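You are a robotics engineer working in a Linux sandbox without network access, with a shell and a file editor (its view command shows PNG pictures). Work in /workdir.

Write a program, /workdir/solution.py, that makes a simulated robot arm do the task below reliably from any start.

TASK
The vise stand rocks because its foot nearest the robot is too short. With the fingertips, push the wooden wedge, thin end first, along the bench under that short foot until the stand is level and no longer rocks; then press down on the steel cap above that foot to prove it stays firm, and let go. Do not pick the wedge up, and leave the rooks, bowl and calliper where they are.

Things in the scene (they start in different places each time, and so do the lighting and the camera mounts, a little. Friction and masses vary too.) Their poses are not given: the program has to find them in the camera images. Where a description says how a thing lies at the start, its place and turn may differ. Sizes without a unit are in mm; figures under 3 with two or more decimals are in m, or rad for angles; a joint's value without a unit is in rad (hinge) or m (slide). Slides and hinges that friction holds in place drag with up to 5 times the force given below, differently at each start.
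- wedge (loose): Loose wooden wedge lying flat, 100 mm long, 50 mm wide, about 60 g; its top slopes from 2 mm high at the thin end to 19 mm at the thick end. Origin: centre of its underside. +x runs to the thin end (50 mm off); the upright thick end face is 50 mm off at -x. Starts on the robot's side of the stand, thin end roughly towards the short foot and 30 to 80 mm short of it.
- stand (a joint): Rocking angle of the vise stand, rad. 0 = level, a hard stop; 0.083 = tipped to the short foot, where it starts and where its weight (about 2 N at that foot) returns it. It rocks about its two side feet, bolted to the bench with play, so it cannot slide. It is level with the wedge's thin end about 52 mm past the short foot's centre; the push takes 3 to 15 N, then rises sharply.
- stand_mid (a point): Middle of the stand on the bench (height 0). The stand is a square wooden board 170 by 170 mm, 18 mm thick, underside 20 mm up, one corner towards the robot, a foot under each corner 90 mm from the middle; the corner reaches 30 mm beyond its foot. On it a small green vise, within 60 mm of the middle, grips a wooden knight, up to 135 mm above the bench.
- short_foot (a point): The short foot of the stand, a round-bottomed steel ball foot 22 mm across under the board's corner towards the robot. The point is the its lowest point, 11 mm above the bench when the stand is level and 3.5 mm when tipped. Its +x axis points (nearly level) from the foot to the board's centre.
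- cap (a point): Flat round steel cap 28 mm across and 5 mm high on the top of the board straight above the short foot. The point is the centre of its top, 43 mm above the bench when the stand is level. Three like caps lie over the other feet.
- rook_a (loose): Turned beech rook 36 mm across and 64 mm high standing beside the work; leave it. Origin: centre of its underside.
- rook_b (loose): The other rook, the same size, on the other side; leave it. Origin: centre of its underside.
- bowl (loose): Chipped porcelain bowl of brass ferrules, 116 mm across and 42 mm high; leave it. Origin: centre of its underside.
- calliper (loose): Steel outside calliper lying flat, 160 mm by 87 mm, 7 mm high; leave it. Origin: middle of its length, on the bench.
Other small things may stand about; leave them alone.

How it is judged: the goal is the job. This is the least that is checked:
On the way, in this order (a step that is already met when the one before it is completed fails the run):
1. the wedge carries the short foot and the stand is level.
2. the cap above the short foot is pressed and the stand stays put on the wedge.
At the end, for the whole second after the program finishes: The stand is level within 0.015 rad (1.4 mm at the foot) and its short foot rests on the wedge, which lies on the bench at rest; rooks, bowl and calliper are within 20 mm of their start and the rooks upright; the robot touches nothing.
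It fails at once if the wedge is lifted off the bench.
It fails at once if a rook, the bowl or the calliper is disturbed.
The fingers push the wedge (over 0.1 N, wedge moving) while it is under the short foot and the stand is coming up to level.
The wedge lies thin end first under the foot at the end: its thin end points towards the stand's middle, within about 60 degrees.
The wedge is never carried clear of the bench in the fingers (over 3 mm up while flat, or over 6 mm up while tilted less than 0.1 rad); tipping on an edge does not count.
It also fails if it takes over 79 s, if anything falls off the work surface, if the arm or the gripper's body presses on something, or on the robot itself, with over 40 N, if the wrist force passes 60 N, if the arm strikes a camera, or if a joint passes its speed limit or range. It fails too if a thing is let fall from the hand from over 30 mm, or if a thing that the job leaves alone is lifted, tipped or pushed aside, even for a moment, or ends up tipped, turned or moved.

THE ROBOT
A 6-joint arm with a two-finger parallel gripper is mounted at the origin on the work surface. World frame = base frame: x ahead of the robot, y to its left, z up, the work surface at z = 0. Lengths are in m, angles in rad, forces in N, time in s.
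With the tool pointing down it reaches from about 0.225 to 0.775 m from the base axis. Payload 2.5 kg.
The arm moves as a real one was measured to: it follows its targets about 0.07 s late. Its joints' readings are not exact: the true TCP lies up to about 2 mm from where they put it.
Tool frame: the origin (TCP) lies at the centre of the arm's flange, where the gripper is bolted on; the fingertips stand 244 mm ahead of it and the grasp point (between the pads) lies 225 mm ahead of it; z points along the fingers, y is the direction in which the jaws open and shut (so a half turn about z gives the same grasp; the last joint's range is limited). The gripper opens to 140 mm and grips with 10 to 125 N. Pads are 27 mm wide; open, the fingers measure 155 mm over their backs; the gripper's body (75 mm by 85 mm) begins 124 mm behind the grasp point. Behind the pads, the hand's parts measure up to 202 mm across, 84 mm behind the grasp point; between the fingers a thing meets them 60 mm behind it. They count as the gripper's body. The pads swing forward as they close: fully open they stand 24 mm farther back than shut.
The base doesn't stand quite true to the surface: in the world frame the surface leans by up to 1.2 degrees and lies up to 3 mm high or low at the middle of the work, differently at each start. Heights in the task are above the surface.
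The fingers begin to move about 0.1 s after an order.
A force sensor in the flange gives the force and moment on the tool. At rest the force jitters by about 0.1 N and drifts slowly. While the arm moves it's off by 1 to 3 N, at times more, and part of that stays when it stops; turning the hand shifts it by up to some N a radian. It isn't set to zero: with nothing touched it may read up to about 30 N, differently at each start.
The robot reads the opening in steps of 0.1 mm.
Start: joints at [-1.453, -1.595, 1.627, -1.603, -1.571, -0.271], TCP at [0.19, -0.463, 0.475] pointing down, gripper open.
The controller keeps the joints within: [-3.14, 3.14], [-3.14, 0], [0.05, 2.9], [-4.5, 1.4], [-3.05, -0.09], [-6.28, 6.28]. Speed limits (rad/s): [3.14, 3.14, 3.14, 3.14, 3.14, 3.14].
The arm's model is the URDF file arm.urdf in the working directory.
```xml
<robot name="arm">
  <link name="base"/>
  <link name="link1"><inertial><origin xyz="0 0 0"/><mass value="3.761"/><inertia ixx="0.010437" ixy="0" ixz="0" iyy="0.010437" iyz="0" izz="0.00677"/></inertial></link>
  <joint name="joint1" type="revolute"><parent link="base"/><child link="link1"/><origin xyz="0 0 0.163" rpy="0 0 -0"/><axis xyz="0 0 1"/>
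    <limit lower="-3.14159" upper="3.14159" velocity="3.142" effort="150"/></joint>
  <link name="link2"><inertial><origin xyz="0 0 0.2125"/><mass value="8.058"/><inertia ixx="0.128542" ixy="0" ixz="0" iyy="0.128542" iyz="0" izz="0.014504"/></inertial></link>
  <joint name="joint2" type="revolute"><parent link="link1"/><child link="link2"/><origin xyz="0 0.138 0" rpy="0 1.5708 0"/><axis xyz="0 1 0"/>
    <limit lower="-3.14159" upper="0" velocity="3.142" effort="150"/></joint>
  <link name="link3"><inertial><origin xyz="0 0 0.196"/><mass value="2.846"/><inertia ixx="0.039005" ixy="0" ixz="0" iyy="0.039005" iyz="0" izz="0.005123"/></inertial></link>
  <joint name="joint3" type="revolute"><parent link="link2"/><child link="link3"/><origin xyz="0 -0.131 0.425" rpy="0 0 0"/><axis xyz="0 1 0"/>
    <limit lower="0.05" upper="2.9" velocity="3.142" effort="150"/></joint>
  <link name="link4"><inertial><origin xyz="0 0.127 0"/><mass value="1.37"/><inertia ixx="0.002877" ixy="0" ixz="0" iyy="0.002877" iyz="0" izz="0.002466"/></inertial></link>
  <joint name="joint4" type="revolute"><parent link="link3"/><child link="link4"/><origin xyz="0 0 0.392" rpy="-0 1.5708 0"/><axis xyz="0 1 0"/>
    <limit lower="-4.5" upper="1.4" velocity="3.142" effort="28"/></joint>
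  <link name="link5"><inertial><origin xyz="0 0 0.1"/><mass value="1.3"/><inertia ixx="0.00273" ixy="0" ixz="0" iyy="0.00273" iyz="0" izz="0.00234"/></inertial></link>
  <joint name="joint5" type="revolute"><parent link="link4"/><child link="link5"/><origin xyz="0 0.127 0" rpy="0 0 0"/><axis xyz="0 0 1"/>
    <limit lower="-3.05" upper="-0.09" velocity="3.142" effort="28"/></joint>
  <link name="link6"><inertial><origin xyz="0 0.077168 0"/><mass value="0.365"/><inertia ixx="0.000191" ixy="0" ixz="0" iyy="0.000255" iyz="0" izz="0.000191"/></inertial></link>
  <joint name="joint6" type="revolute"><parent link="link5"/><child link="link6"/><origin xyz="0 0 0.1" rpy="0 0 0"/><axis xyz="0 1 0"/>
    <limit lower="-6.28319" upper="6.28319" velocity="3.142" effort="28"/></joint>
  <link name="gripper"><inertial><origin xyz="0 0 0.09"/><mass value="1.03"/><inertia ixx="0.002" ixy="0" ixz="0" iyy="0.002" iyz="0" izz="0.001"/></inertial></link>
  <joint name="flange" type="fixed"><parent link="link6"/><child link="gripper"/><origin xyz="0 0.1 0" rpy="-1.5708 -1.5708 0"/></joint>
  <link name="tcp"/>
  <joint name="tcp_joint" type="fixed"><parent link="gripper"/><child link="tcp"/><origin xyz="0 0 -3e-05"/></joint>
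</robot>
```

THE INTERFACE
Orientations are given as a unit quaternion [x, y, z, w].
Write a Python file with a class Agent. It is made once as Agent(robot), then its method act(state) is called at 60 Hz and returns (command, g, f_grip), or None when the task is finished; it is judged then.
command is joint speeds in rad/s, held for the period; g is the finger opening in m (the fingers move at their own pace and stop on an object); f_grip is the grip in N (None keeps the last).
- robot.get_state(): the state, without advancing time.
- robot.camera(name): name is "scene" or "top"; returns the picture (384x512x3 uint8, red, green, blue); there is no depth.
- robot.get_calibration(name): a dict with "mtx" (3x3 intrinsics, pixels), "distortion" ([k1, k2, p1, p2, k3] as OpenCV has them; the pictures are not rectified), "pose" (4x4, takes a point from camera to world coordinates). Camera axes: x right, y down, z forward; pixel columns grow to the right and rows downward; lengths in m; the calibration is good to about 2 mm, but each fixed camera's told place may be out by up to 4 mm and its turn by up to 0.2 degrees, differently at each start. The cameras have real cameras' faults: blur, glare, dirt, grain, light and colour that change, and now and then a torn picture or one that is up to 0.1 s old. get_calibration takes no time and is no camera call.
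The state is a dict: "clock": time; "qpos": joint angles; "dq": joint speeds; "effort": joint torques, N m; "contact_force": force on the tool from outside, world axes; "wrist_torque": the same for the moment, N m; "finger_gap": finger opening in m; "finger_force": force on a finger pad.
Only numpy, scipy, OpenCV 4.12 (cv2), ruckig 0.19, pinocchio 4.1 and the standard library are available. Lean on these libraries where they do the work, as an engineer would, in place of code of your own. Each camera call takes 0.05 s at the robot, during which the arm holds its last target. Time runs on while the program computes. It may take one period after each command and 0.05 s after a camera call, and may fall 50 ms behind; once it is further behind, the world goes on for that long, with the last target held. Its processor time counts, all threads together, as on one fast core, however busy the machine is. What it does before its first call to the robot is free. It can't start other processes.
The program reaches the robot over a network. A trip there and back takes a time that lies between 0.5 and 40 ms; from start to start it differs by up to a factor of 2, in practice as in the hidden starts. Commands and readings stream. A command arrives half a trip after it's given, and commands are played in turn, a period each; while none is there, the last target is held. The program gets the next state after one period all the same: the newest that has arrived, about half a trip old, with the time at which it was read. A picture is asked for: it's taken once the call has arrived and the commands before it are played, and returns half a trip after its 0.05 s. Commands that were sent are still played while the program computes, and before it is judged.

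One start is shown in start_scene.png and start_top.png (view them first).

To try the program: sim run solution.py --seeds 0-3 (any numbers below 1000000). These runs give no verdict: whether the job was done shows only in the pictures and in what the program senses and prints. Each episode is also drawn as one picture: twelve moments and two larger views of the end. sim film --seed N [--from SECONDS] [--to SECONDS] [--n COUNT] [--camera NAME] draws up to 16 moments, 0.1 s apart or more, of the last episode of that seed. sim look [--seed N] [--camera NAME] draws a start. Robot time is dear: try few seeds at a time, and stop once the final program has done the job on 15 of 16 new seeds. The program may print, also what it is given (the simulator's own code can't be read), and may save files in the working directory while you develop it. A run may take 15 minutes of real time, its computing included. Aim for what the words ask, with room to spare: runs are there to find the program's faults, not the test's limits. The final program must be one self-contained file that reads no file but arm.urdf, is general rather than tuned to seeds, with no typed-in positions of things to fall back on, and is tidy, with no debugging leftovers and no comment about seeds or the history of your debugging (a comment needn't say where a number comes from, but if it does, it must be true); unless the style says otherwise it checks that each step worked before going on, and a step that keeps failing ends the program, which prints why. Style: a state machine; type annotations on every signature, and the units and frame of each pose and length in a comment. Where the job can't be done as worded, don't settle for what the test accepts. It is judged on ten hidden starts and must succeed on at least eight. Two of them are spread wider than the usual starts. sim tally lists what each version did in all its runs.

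View /workdir/start_scene.png

View /workdir/start_top.png

```bash
cd /workdir; ls -la; sim --help; sim run --help; sim look --help; sim film --help; nproc; python -V
```

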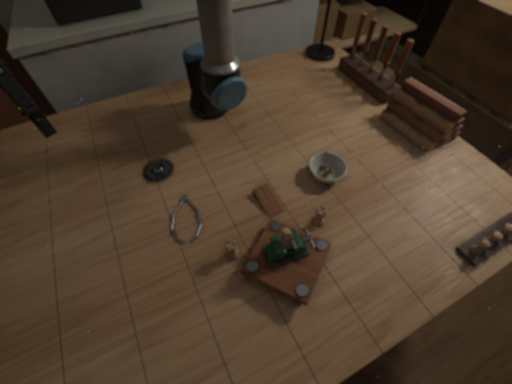

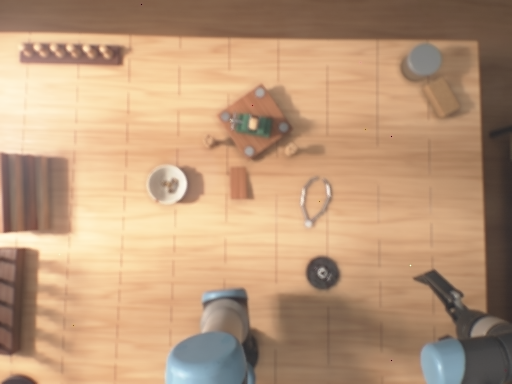

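```text
total 412
drwxr-xr-x  3 agent agent   4096 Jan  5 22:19 .
drwxr-xr-x 23 root  root    4096 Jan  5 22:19 ..
-rw-r--r--  1 agent agent   2853 Jan  1  1970 arm.urdf
drwxr-xr-x  2 agent agent   4096 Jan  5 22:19 pics
-rw-r--r--  1 agent agent 220077 Jan  1  1970 start_scene.png
-rw-r--r--  1 agent agent 184268 Jan  1  1970 start_top.png
usage: sim [-h] {run,look,film,tally} ...

positional arguments:
  {run,look,film,tally}

options:
  -h, --help            show this help message and exit
usage: sim run [-h] [--seeds SEEDS] [--film] program

positional arguments:
  program

options:
  -h, --help     show this help message and exit
  --seeds SEEDS
  --film
usage: sim look [-h] [--seed SEED] [--camera CAMERA]

options:
  -h, --help       show this help message and exit
  --seed SEED
  --camera CAMERA
usage: sim film [-h] [--seed SEED] [--from START] [--to STOP] [--n N]
                [--camera CAMERA]

options:
  -h, --help       show this help message and exit
  --seed SEED
  --from START
  --to STOP
  --n N
  --camera CAMERA
4
Python 3.13.15
```

```bash
cd /workdir; mkdir -p data; cat > grab.py <<'E'
import numpy as np, cv2, pickle, time, os
class Agent:
    def __init__(s, robot):
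        s.r=robot
    def act(s, st):
        d={'st':st}
        for c in ('top','scene'):
            d[c+'_cal']=s.r.get_calibration(c)
            d[c]=[s.r.camera(c) for _ in range(5)]
        print(st, d['top_cal'], d['scene_cal'], os.getcwd(), s.r.get_state()['clock'])
        tag='%.5f'%d['top_cal']['pose'][0][3]
        print('tag',tag)
        pickle.dump(d,open('data/g_%s.pkl'%tag,'wb'))
        return None
E
time sim run grab.py --seeds 0-3; ls data pics
```

```text
seed 0: ran (2.16 s)
  peaks (forces smoothed over 0.04 s; joint_speed as a share of its limit): {'wrist_N': 0.03, 'joint_speed': 0.0}
  printed:
    {'clock': 0.0, 'qpos': array([-1.453308, -1.5945  ,  1.627212, -1.6035  , -1.5708  , -0.27132 ]), 'dq': array([ 0.00137205, -0.00053833, -0.00248544, -0.00113317, -0.00173242,
           -0.00058805]), 'effort': array([-1.89184754e-01, -2.21969494e+01, -2.37329758e+01, -2.66450514e+00,
            5.56884801e-03,  3.18980006e-03]), 'contact_force': array([ 2.30078374,  4.09593377, -6.83988204]), 'wrist_torque': array([ 0.13234331, -0.01286388,  0.03815484]), 'finger_force': 0.0, 'finger_gap': 0.139965} {'mtx': array([[388. ,   0. , 248.3],
           [  0. , 388. , 175.1],
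           [  0. ,   0. ,   1. ]]), 'distortion': array([ 0.16, -0.22,  0.  ,  0.  ,  0.  ]), 'pose': array([[-0.00592419, -0.99483645,  0.101318  ,  0.40346695],
           [-0.99994286,  0.00679503,  0.00825213, -0.05788018],
           [-0.00889798, -0.10126333, -0.99481987,  1.19028723],
           [ 0.        ,  0.        ,  0.        ,  1.        ]])} {'mtx': array([[266.97142857,   0.        , 258.7       ],
           [  0.        , 266.97142857, 196.52857143],
           [  0.        ,   0.        ,   1.        ]]), 'distortion': array([-0.0309,  0.    ,  0.    ,  0.    ,  0.    ]), 'pose': array([[ 0.51607836,  0.72028465, -0.46352255,  0.854514  ],
           [ 0.85646673, -0.42679951,  0.29035655, -0.25174693],
           [ 0.01130817, -0.54683837, -0.83716182,  0.67427068],
           [ 0.        ,  0.        ,  0.        ,  1.        ]])} /workdir 0.8417
    tag 0.40347
seed 1: ran (2.0 s)
  peaks (forces smoothed over 0.04 s; joint_speed as a share of its limit): {'wrist_N': 0.03, 'joint_speed': 0.0}
  printed:
    {'clock': 0.0, 'qpos': array([-1.453296, -1.5945  ,  1.6272  , -1.603512, -1.5708  , -0.271296]), 'dq': array([-0.00043993,  0.00047117, -0.00284837,  0.000152  ,  0.00162709,
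            0.00243384]), 'effort': array([ 3.80926938e-01, -2.26478613e+01, -2.37008843e+01, -2.64364143e+00,
            4.80917477e-02,  7.46224689e-03]), 'contact_force': array([ 0.51983904, -4.13732978, -1.77003069]), 'wrist_torque': array([0.02072207, 0.00843685, 0.00714237]), 'finger_force': 0.0, 'finger_gap': 0.139965} {'mtx': array([[388. ,   0. , 248.3],
           [  0. , 388. , 175.1],
           [  0. ,   0. ,   1. ]]), 'distortion': array([ 0.16, -0.22,  0.  ,  0.  ,  0.  ]), 'pose': array([[-2.01639612e-02, -9.95326830e-01,  9.44347165e-02,
             4.08092153e-01],
           [-9.99796672e-01,  2.00899849e-02, -1.73411102e-03,
            -3.34833308e-02],
           [-1.71184802e-04, -9.44504818e-02, -9.95529546e-01,
             1.21214743e+00],
           [ 0.00000000e+00,  0.00000000e+00,  0.00000000e+00,
             1.00000000e+00]])} {'mtx': array([[266.97142857,   0.        , 258.7       ],
           [  0.        , 266.97142857, 196.52857143],
           [  0.        ,   0.        ,   1.        ]]), 'distortion': array([-0.0309,  0.    ,  0.    ,  0.    ,  0.    ]), 'pose': array([[ 0.56352904,  0.66411632, -0.491309  ,  0.86670542],
           [ 0.82608391, -0.45627747,  0.33075104, -0.26553134],
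           [-0.00451606, -0.59225027, -0.80574141,  0.63194421],
           [ 0.        ,  0.        ,  0.        ,  1.        ]])} /workdir 0.6917
    tag 0.40809
seed 2: ran (2.05 s)
  peaks (forces smoothed over 0.04 s; joint_speed as a share of its limit): {'wrist_N': 0.02, 'joint_speed': 0.0}
  printed:
    {'clock': 0.0, 'qpos': array([-1.453284, -1.5945  ,  1.627212, -1.6035  , -1.570812, -0.271284]), 'dq': array([-0.00061702, -0.00101713,  0.00210638,  0.00078643,  0.00181399,
           -0.00192078]), 'effort': array([-3.19600750e-01, -2.21157259e+01, -2.37388793e+01, -2.66916730e+00,
           -1.58592707e-03, -5.86617484e-03]), 'contact_force': array([-0.17493975, -1.38537729, -5.93169144]), 'wrist_torque': array([ 0.03620334, -0.0870761 ,  0.02107995]), 'finger_force': 0.0, 'finger_gap': 0.139965} {'mtx': array([[388. ,   0. , 248.3],
           [  0. , 388. , 175.1],
           [  0. ,   0. ,   1. ]]), 'distortion': array([ 0.16, -0.22,  0.  ,  0.  ,  0.  ]), 'pose': array([[ 0.01481392, -0.99392091,  0.10909522,  0.3934316 ],
           [-0.9998054 , -0.01614578, -0.01133496, -0.03373178],
           [ 0.01302748, -0.10890607, -0.99396668,  1.21260763],
           [ 0.        ,  0.        ,  0.        ,  1.        ]])} {'mtx': array([[266.97142857,   0.        , 258.7       ],
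           [  0.        , 266.97142857, 196.52857143],
           [  0.        ,   0.        ,   1.        ]]), 'distortion': array([-0.0309,  0.    ,  0.    ,  0.    ,  0.    ]), 'pose': array([[ 0.49356897,  0.72869223, -0.47476026,  0.87189419],
           [ 0.86970579, -0.41276988,  0.27061572, -0.24884968],
           [ 0.00122884, -0.54646927, -0.83747825,  0.6596027 ],
           [ 0.        ,  0.        ,  0.        ,  1.        ]])} /workdir 0.7417
    tag 0.39343
seed 3: ran (2.0 s)
  peaks (forces smoothed over 0.04 s; joint_speed as a share of its limit): {'wrist_N': 0.02, 'joint_speed': 0.0}
  printed:
    {'clock': 0.0, 'qpos': array([-1.453296, -1.5945  ,  1.6272  , -1.6035  , -1.570788, -0.271296]), 'dq': array([-0.00135765,  0.0018206 ,  0.00013911,  0.00120622,  0.00013724,
           -0.00117965]), 'effort': array([-5.10227717e-01, -2.25530857e+01, -2.37127872e+01, -2.64093404e+00,
           -2.69800954e-02, -1.15393435e-03]), 'contact_force': array([2.00400749, 0.14963068, 0.49514976]), 'wrist_torque': array([-0.01206839, -0.02479194,  0.02407145]), 'finger_force': 0.0, 'finger_gap': 0.139965} {'mtx': array([[388. ,   0. , 248.3],
           [  0. , 388. , 175.1],
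           [  0. ,   0. ,   1. ]]), 'distortion': array([ 0.16, -0.22,  0.  ,  0.  ,  0.  ]), 'pose': array([[ 0.02353137, -0.99510416,  0.09598949,  0.38689437],
           [-0.9996149 , -0.02200754,  0.01690308, -0.04080287],
           [-0.01470783, -0.09635028, -0.99523882,  1.2101735 ],
           [ 0.        ,  0.        ,  0.        ,  1.        ]])} {'mtx': array([[266.97142857,   0.        , 258.7       ],
           [  0.        , 266.97142857, 196.52857143],
           [  0.        ,   0.        ,   1.        ]]), 'distortion': array([-0.0309,  0.    ,  0.    ,  0.    ,  0.    ]), 'pose': array([[ 0.5147818 ,  0.72522255, -0.45722198,  0.85960914],
           [ 0.8572475 , -0.42843071,  0.28561138, -0.2593985 ],
           [ 0.01124388, -0.53897994, -0.84224355,  0.66634632],
           [ 0.        ,  0.        ,  0.        ,  1.        ]])} /workdir 0.6917
    tag 0.38689
4 run
data:
g_0.38689.pkl
g_0.39343.pkl
g_0.40347.pkl
g_0.40809.pkl

pics:

real	0m8.775s
user	0m0.029s
sys	0m0.015s
```

```bash
cd /workdir; cat > v.py <<'E'
import numpy as np, cv2, pickle, glob, sys
def ortho(img,cal,z,x0=0.30,x1=0.80,y0=-0.25,y1=0.25,res=0.001):
    xs=np.arange(x1,x0,-res); ys=np.arange(y1,y0,-res)
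    X,Y=np.meshgrid(xs,ys,indexing='ij')
    P=np.stack([X,Y,np.full_like(X,z)],-1).reshape(-1,3)
    T=np.linalg.inv(cal['pose'])
    uv,_=cv2.projectPoints(P,cv2.Rodrigues(T[:3,:3])[0],T[:3,3],cal['mtx'],cal['distortion'])
    uv=uv.reshape(*X.shape,2).astype(np.float32)
    return cv2.remap(img,uv[...,0],uv[...,1],cv2.INTER_CUBIC)
if __name__=='__main__':
    rows=[];raw=[]
    for f in sorted(glob.glob('data/g_*.pkl')):
        d=pickle.load(open(f,'rb'))
        col=[]
        for c in('top','scene'):
            im=np.median(d[c],0).astype(np.uint8)
            o=ortho(im,d[c+'_cal'],0.02)
            col.append(np.clip(o*(190/np.median(o[...,0])),0,255).astype(np.uint8))
        raw.append(np.vstack([d['top'][0],d['scene'][0]]))
        rows.append(np.vstack(col))
    cv2.imwrite('o.png',np.hstack(rows)[...,::-1]);cv2.imwrite('raw.png',np.hstack(raw)[...,::-1])
E
python v.py; sim look --seed 5; ls pics; sim tally
```

View /workdir/o.png

View /workdir/raw.png

```text
picture: /workdir/pics/look_1.png
look_1.png
version 1, grab.py: 4 runs, on seeds 0-3; peak wrist force 0 N, highest fall 0 mm, largest shift of a thing to be left alone 0 mm
The program as it stands hasn't run.
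```

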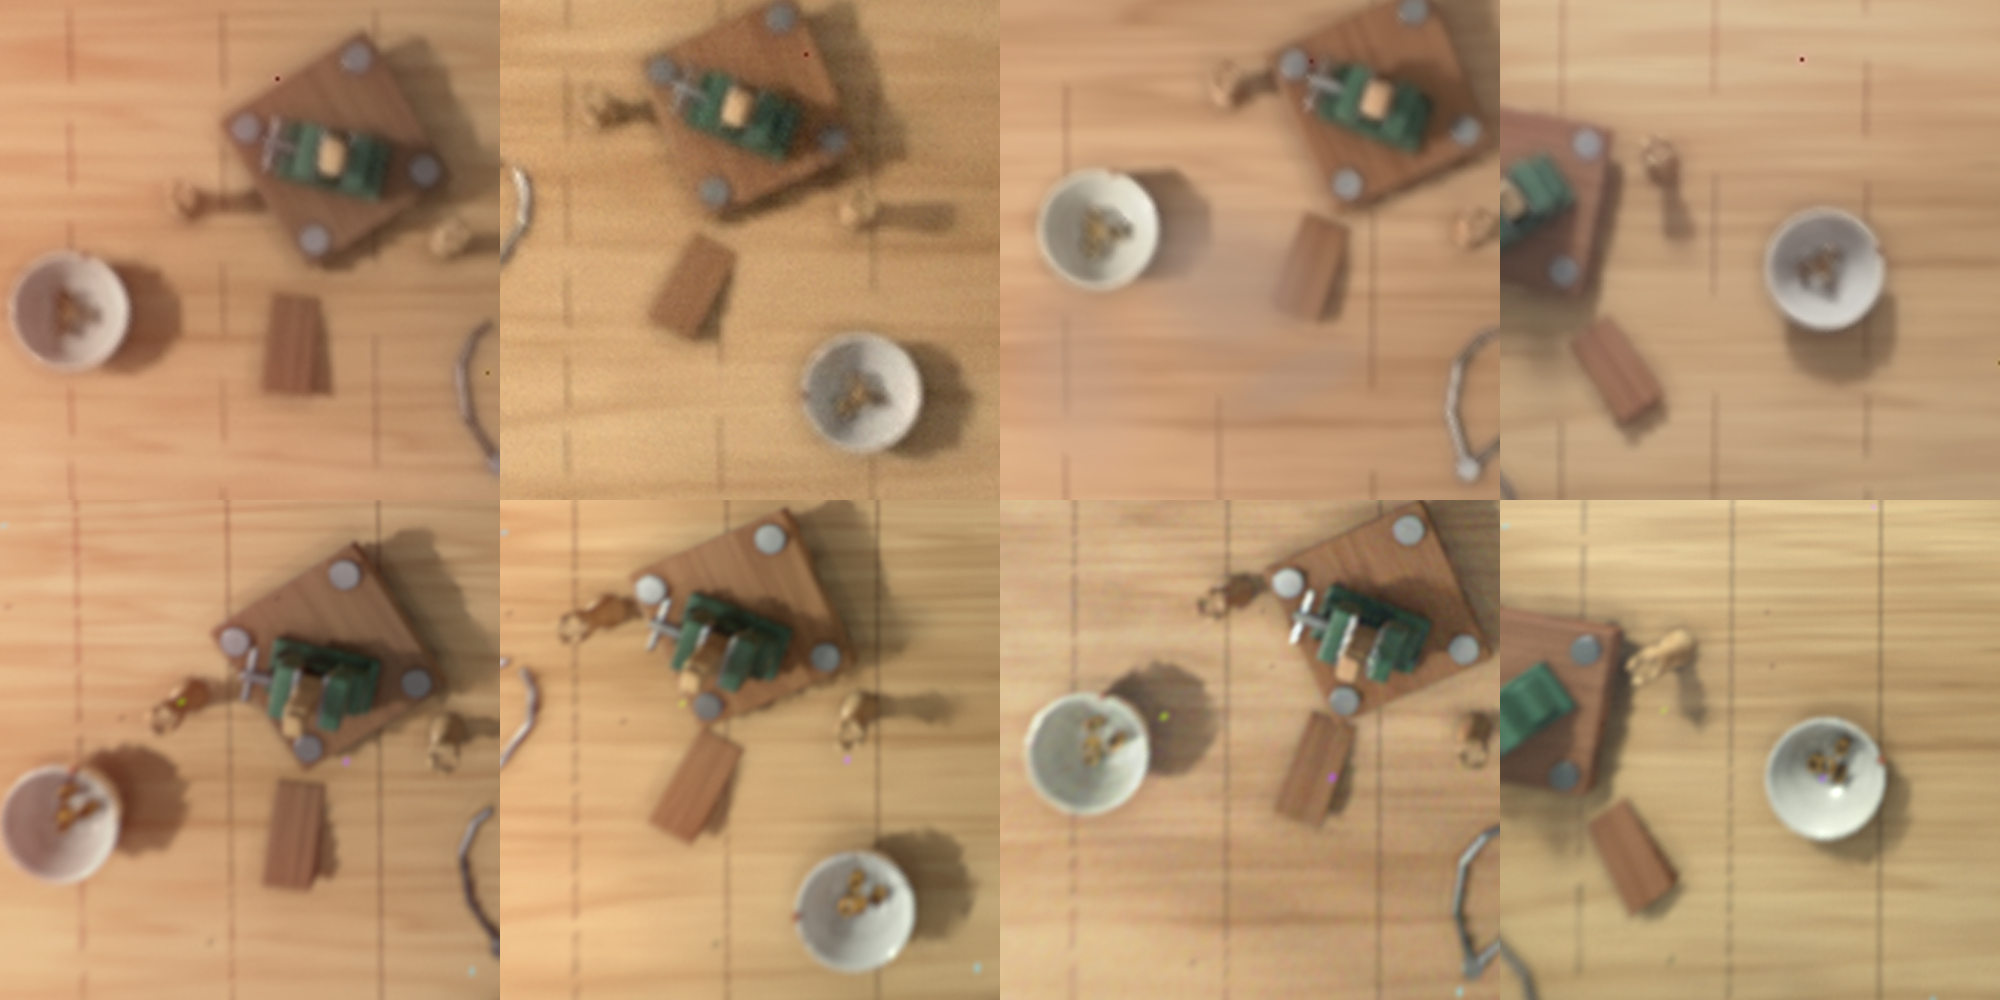

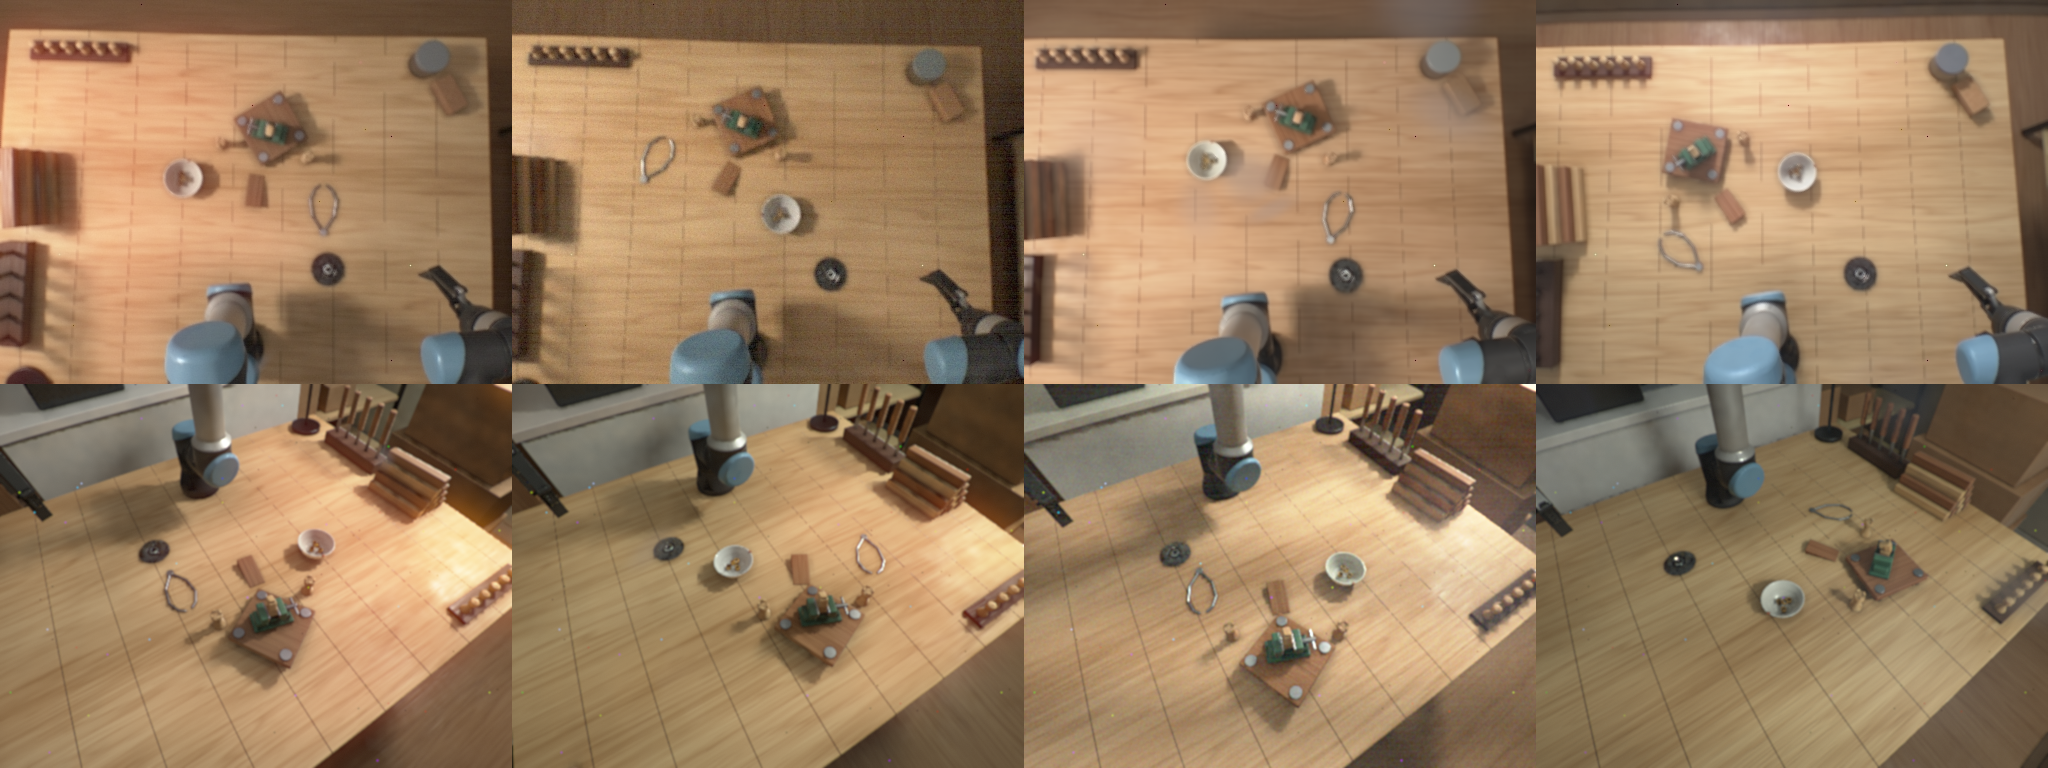

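```bash
cd /workdir; sed -i '/print(st, d/d' grab.py; sim run grab.py --seeds 4-19 | grep -E 'seed|tag' | paste - - | awk '{print $2,$NF}' | tr -d : > tags.txt; printf "0 0.40347\n1 0.40809\n2 0.39343\n3 0.38689\n" >> tags.txt; while read s t; do mv data/g_$t.pkl data/s_$(printf %03d $s).pkl; done < tags.txt; ls data
cat > v2.py <<'E'
from v import *
for c in('top','scene'):
    t=[]
    for f in sorted(glob.glob('data/s_*.pkl')):
        d=pickle.load(open(f,'rb'))
        im=np.median(d[c],0).astype(np.uint8)
        o=ortho(im,d[c+'_cal'],0.02,0.2,0.9,-0.4,0.4,0.002)
        t.append(np.clip(o*(190/np.median(o[...,0])),0,255).astype(np.uint8))
    cv2.imwrite(c+'.png',np.vstack([np.hstack(t[i:i+5]) for i in range(0,20,5)])[...,::-1])
E
python v2.py
```

View /workdir/top.png

View /workdir/scene.png

```text
s_000.pkl
s_001.pkl
s_002.pkl
s_003.pkl
s_004.pkl
s_005.pkl
s_006.pkl
s_007.pkl
s_008.pkl
s_009.pkl
s_010.pkl
s_011.pkl
s_012.pkl
s_013.pkl
s_014.pkl
s_015.pkl
s_016.pkl
s_017.pkl
s_018.pkl
s_019.pkl
```

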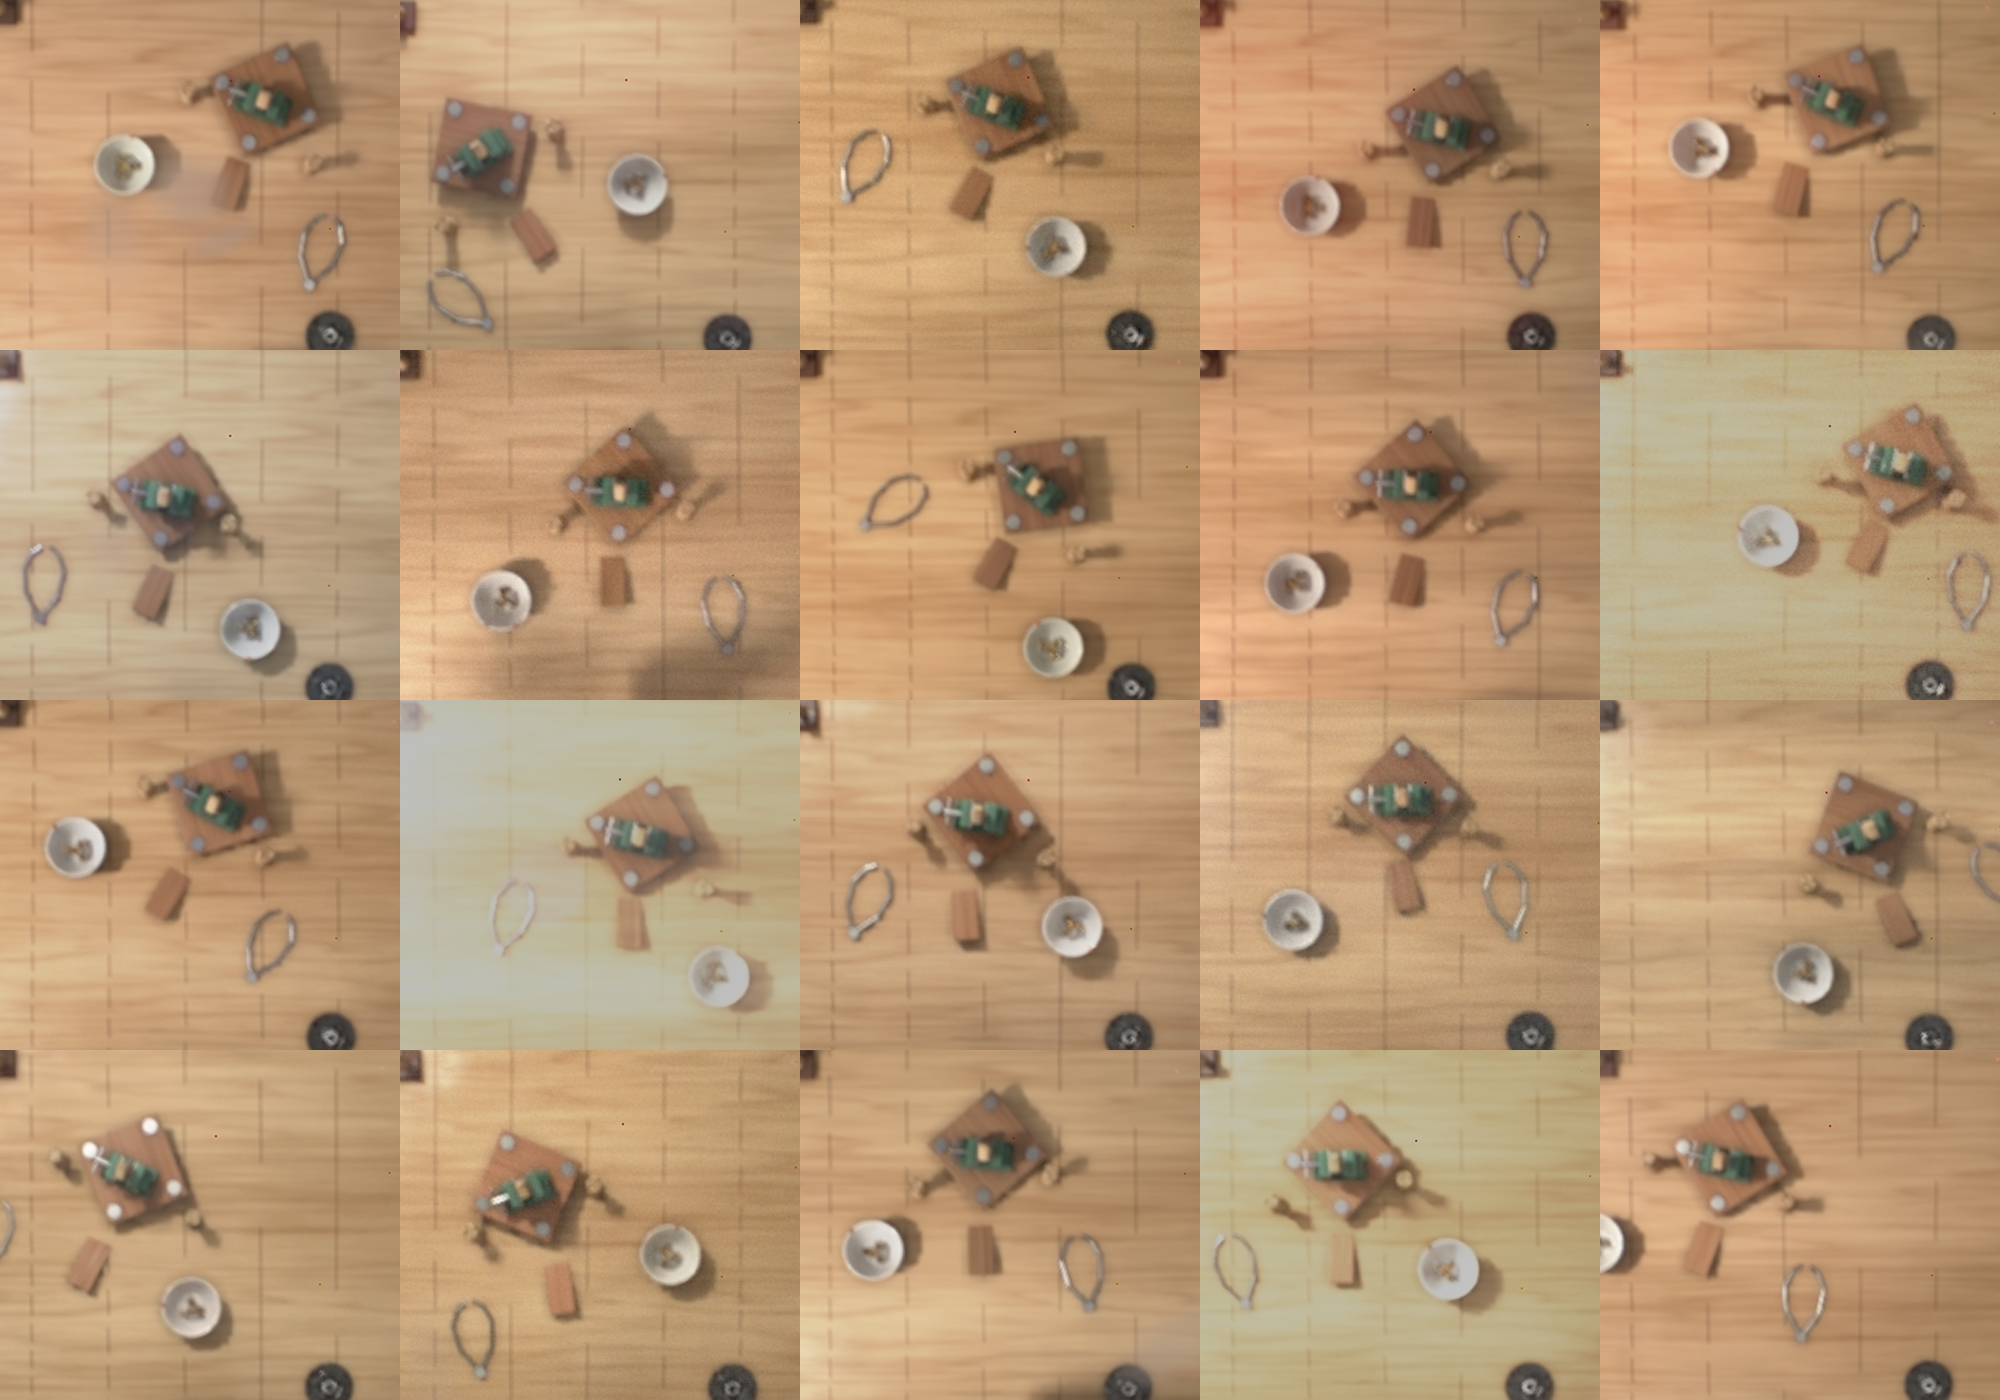

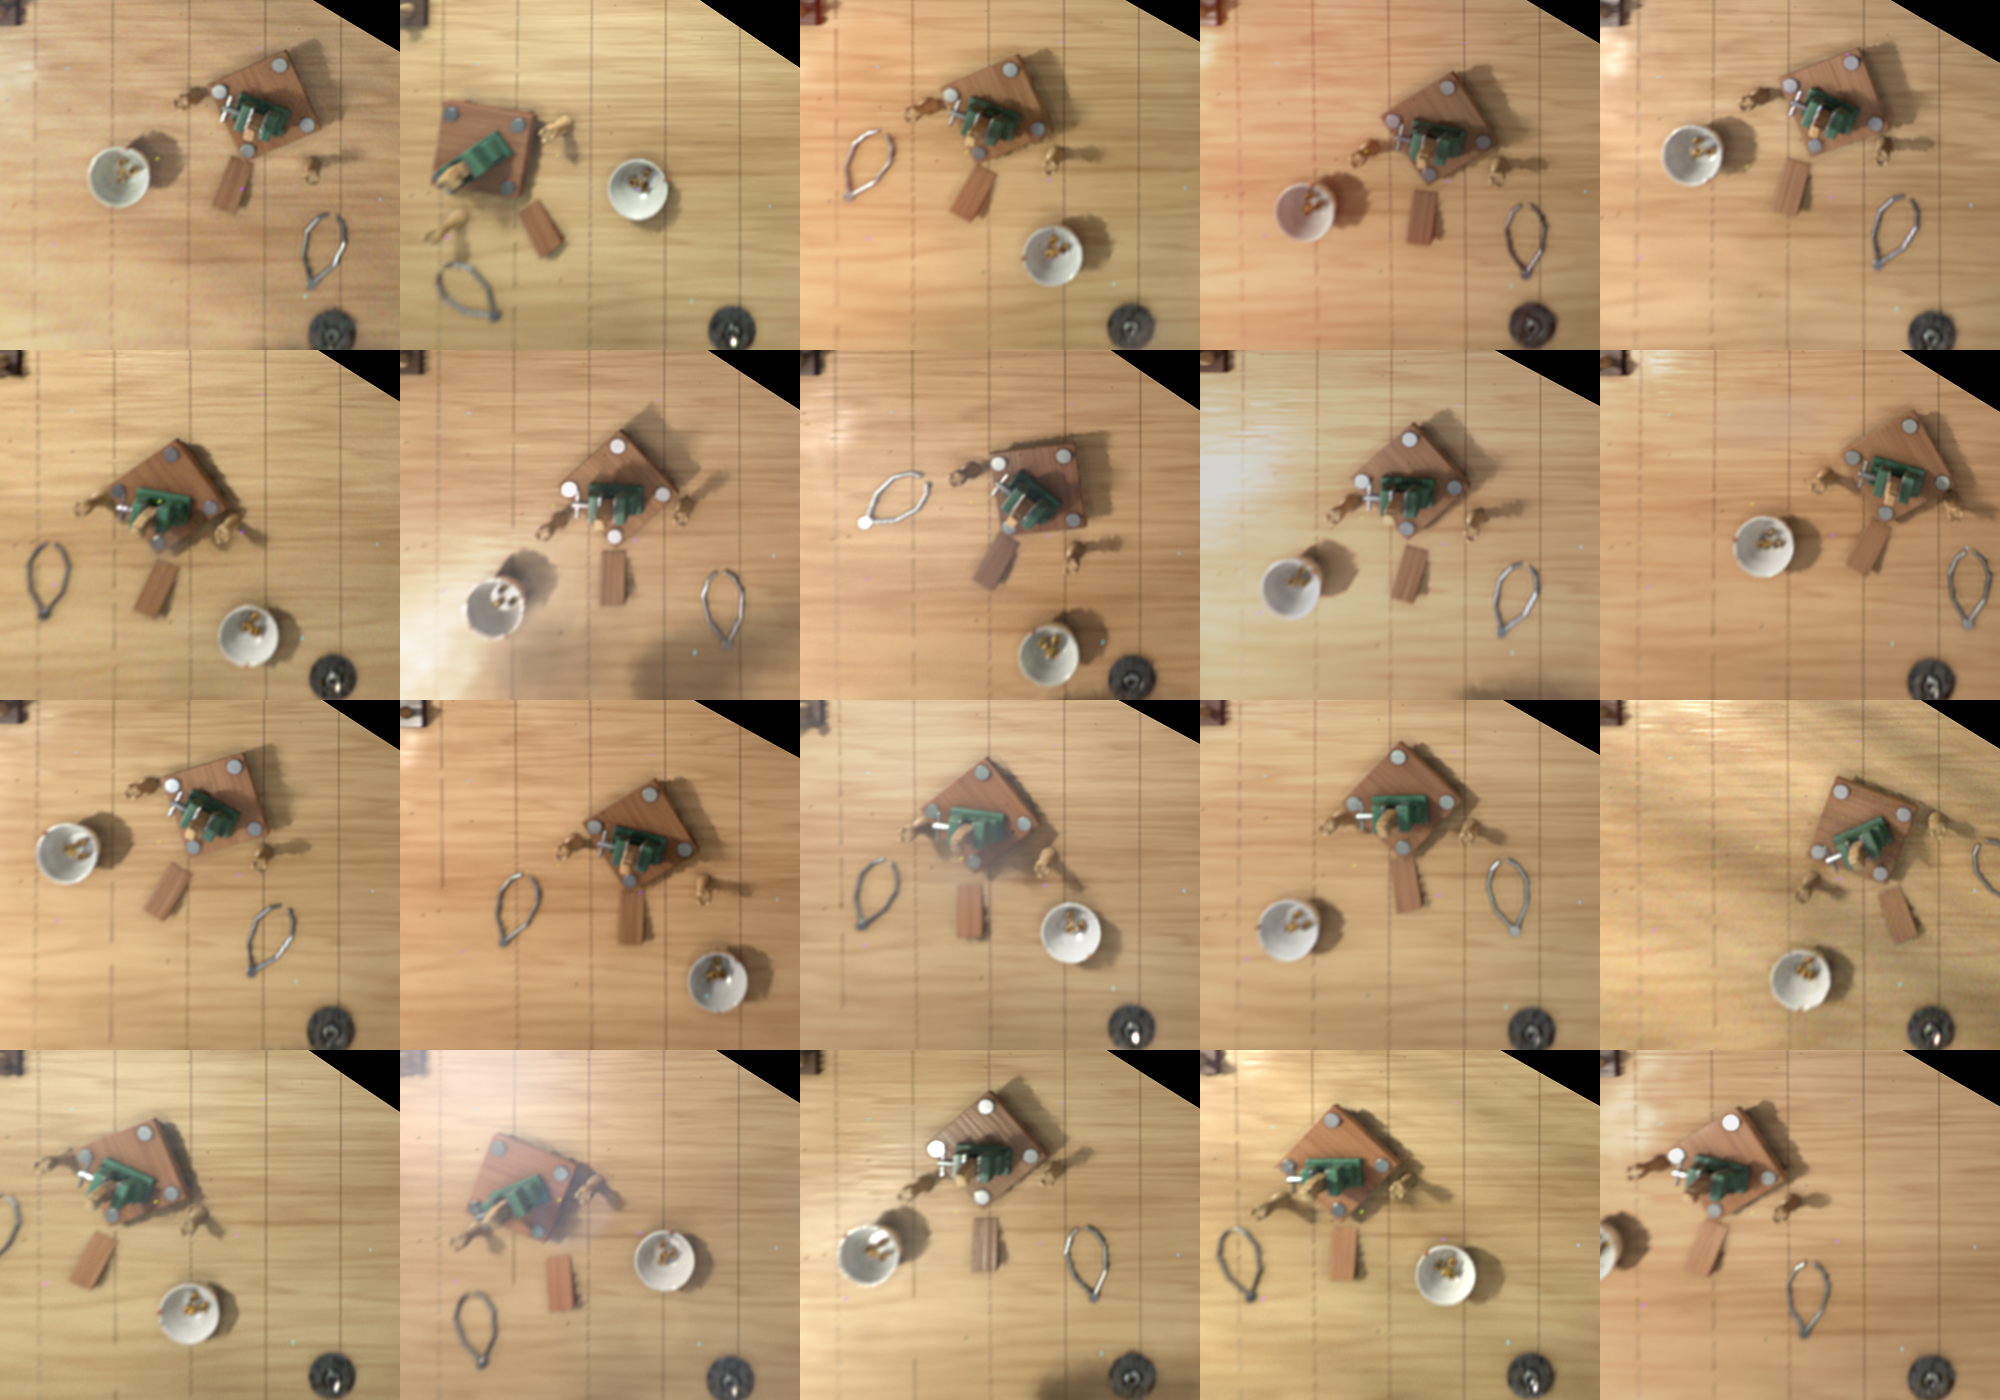

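```bash
cd /workdir; cat > v3.py <<'E'
from v import *
rows=[]
for s in (0,5,9,11,12,16,17,18):
    d=pickle.load(open('data/s_%03d.pkl'%s,'rb'));t=[]
    for c in('top','scene'):
        im=np.median(d[c],0).astype(np.float32)
        o=np.log(np.clip(ortho(im,d[c+'_cal'],0.02,0.33,0.83,-0.27,0.23,0.002),0,255)+4)
        R,G,B=o[...,0],o[...,1],o[...,2]
        for f,k in((R-G,500),(B-R,250),(R-1.6*G+.6*B,500),(G,150)):
            t.append(np.clip(128+k*(f-np.median(f)),0,255).astype(np.uint8))
    rows.append(np.hstack(t))
cv2.imwrite('o.png',np.vstack(rows))
E
python v3.py
```

View /workdir/o.png

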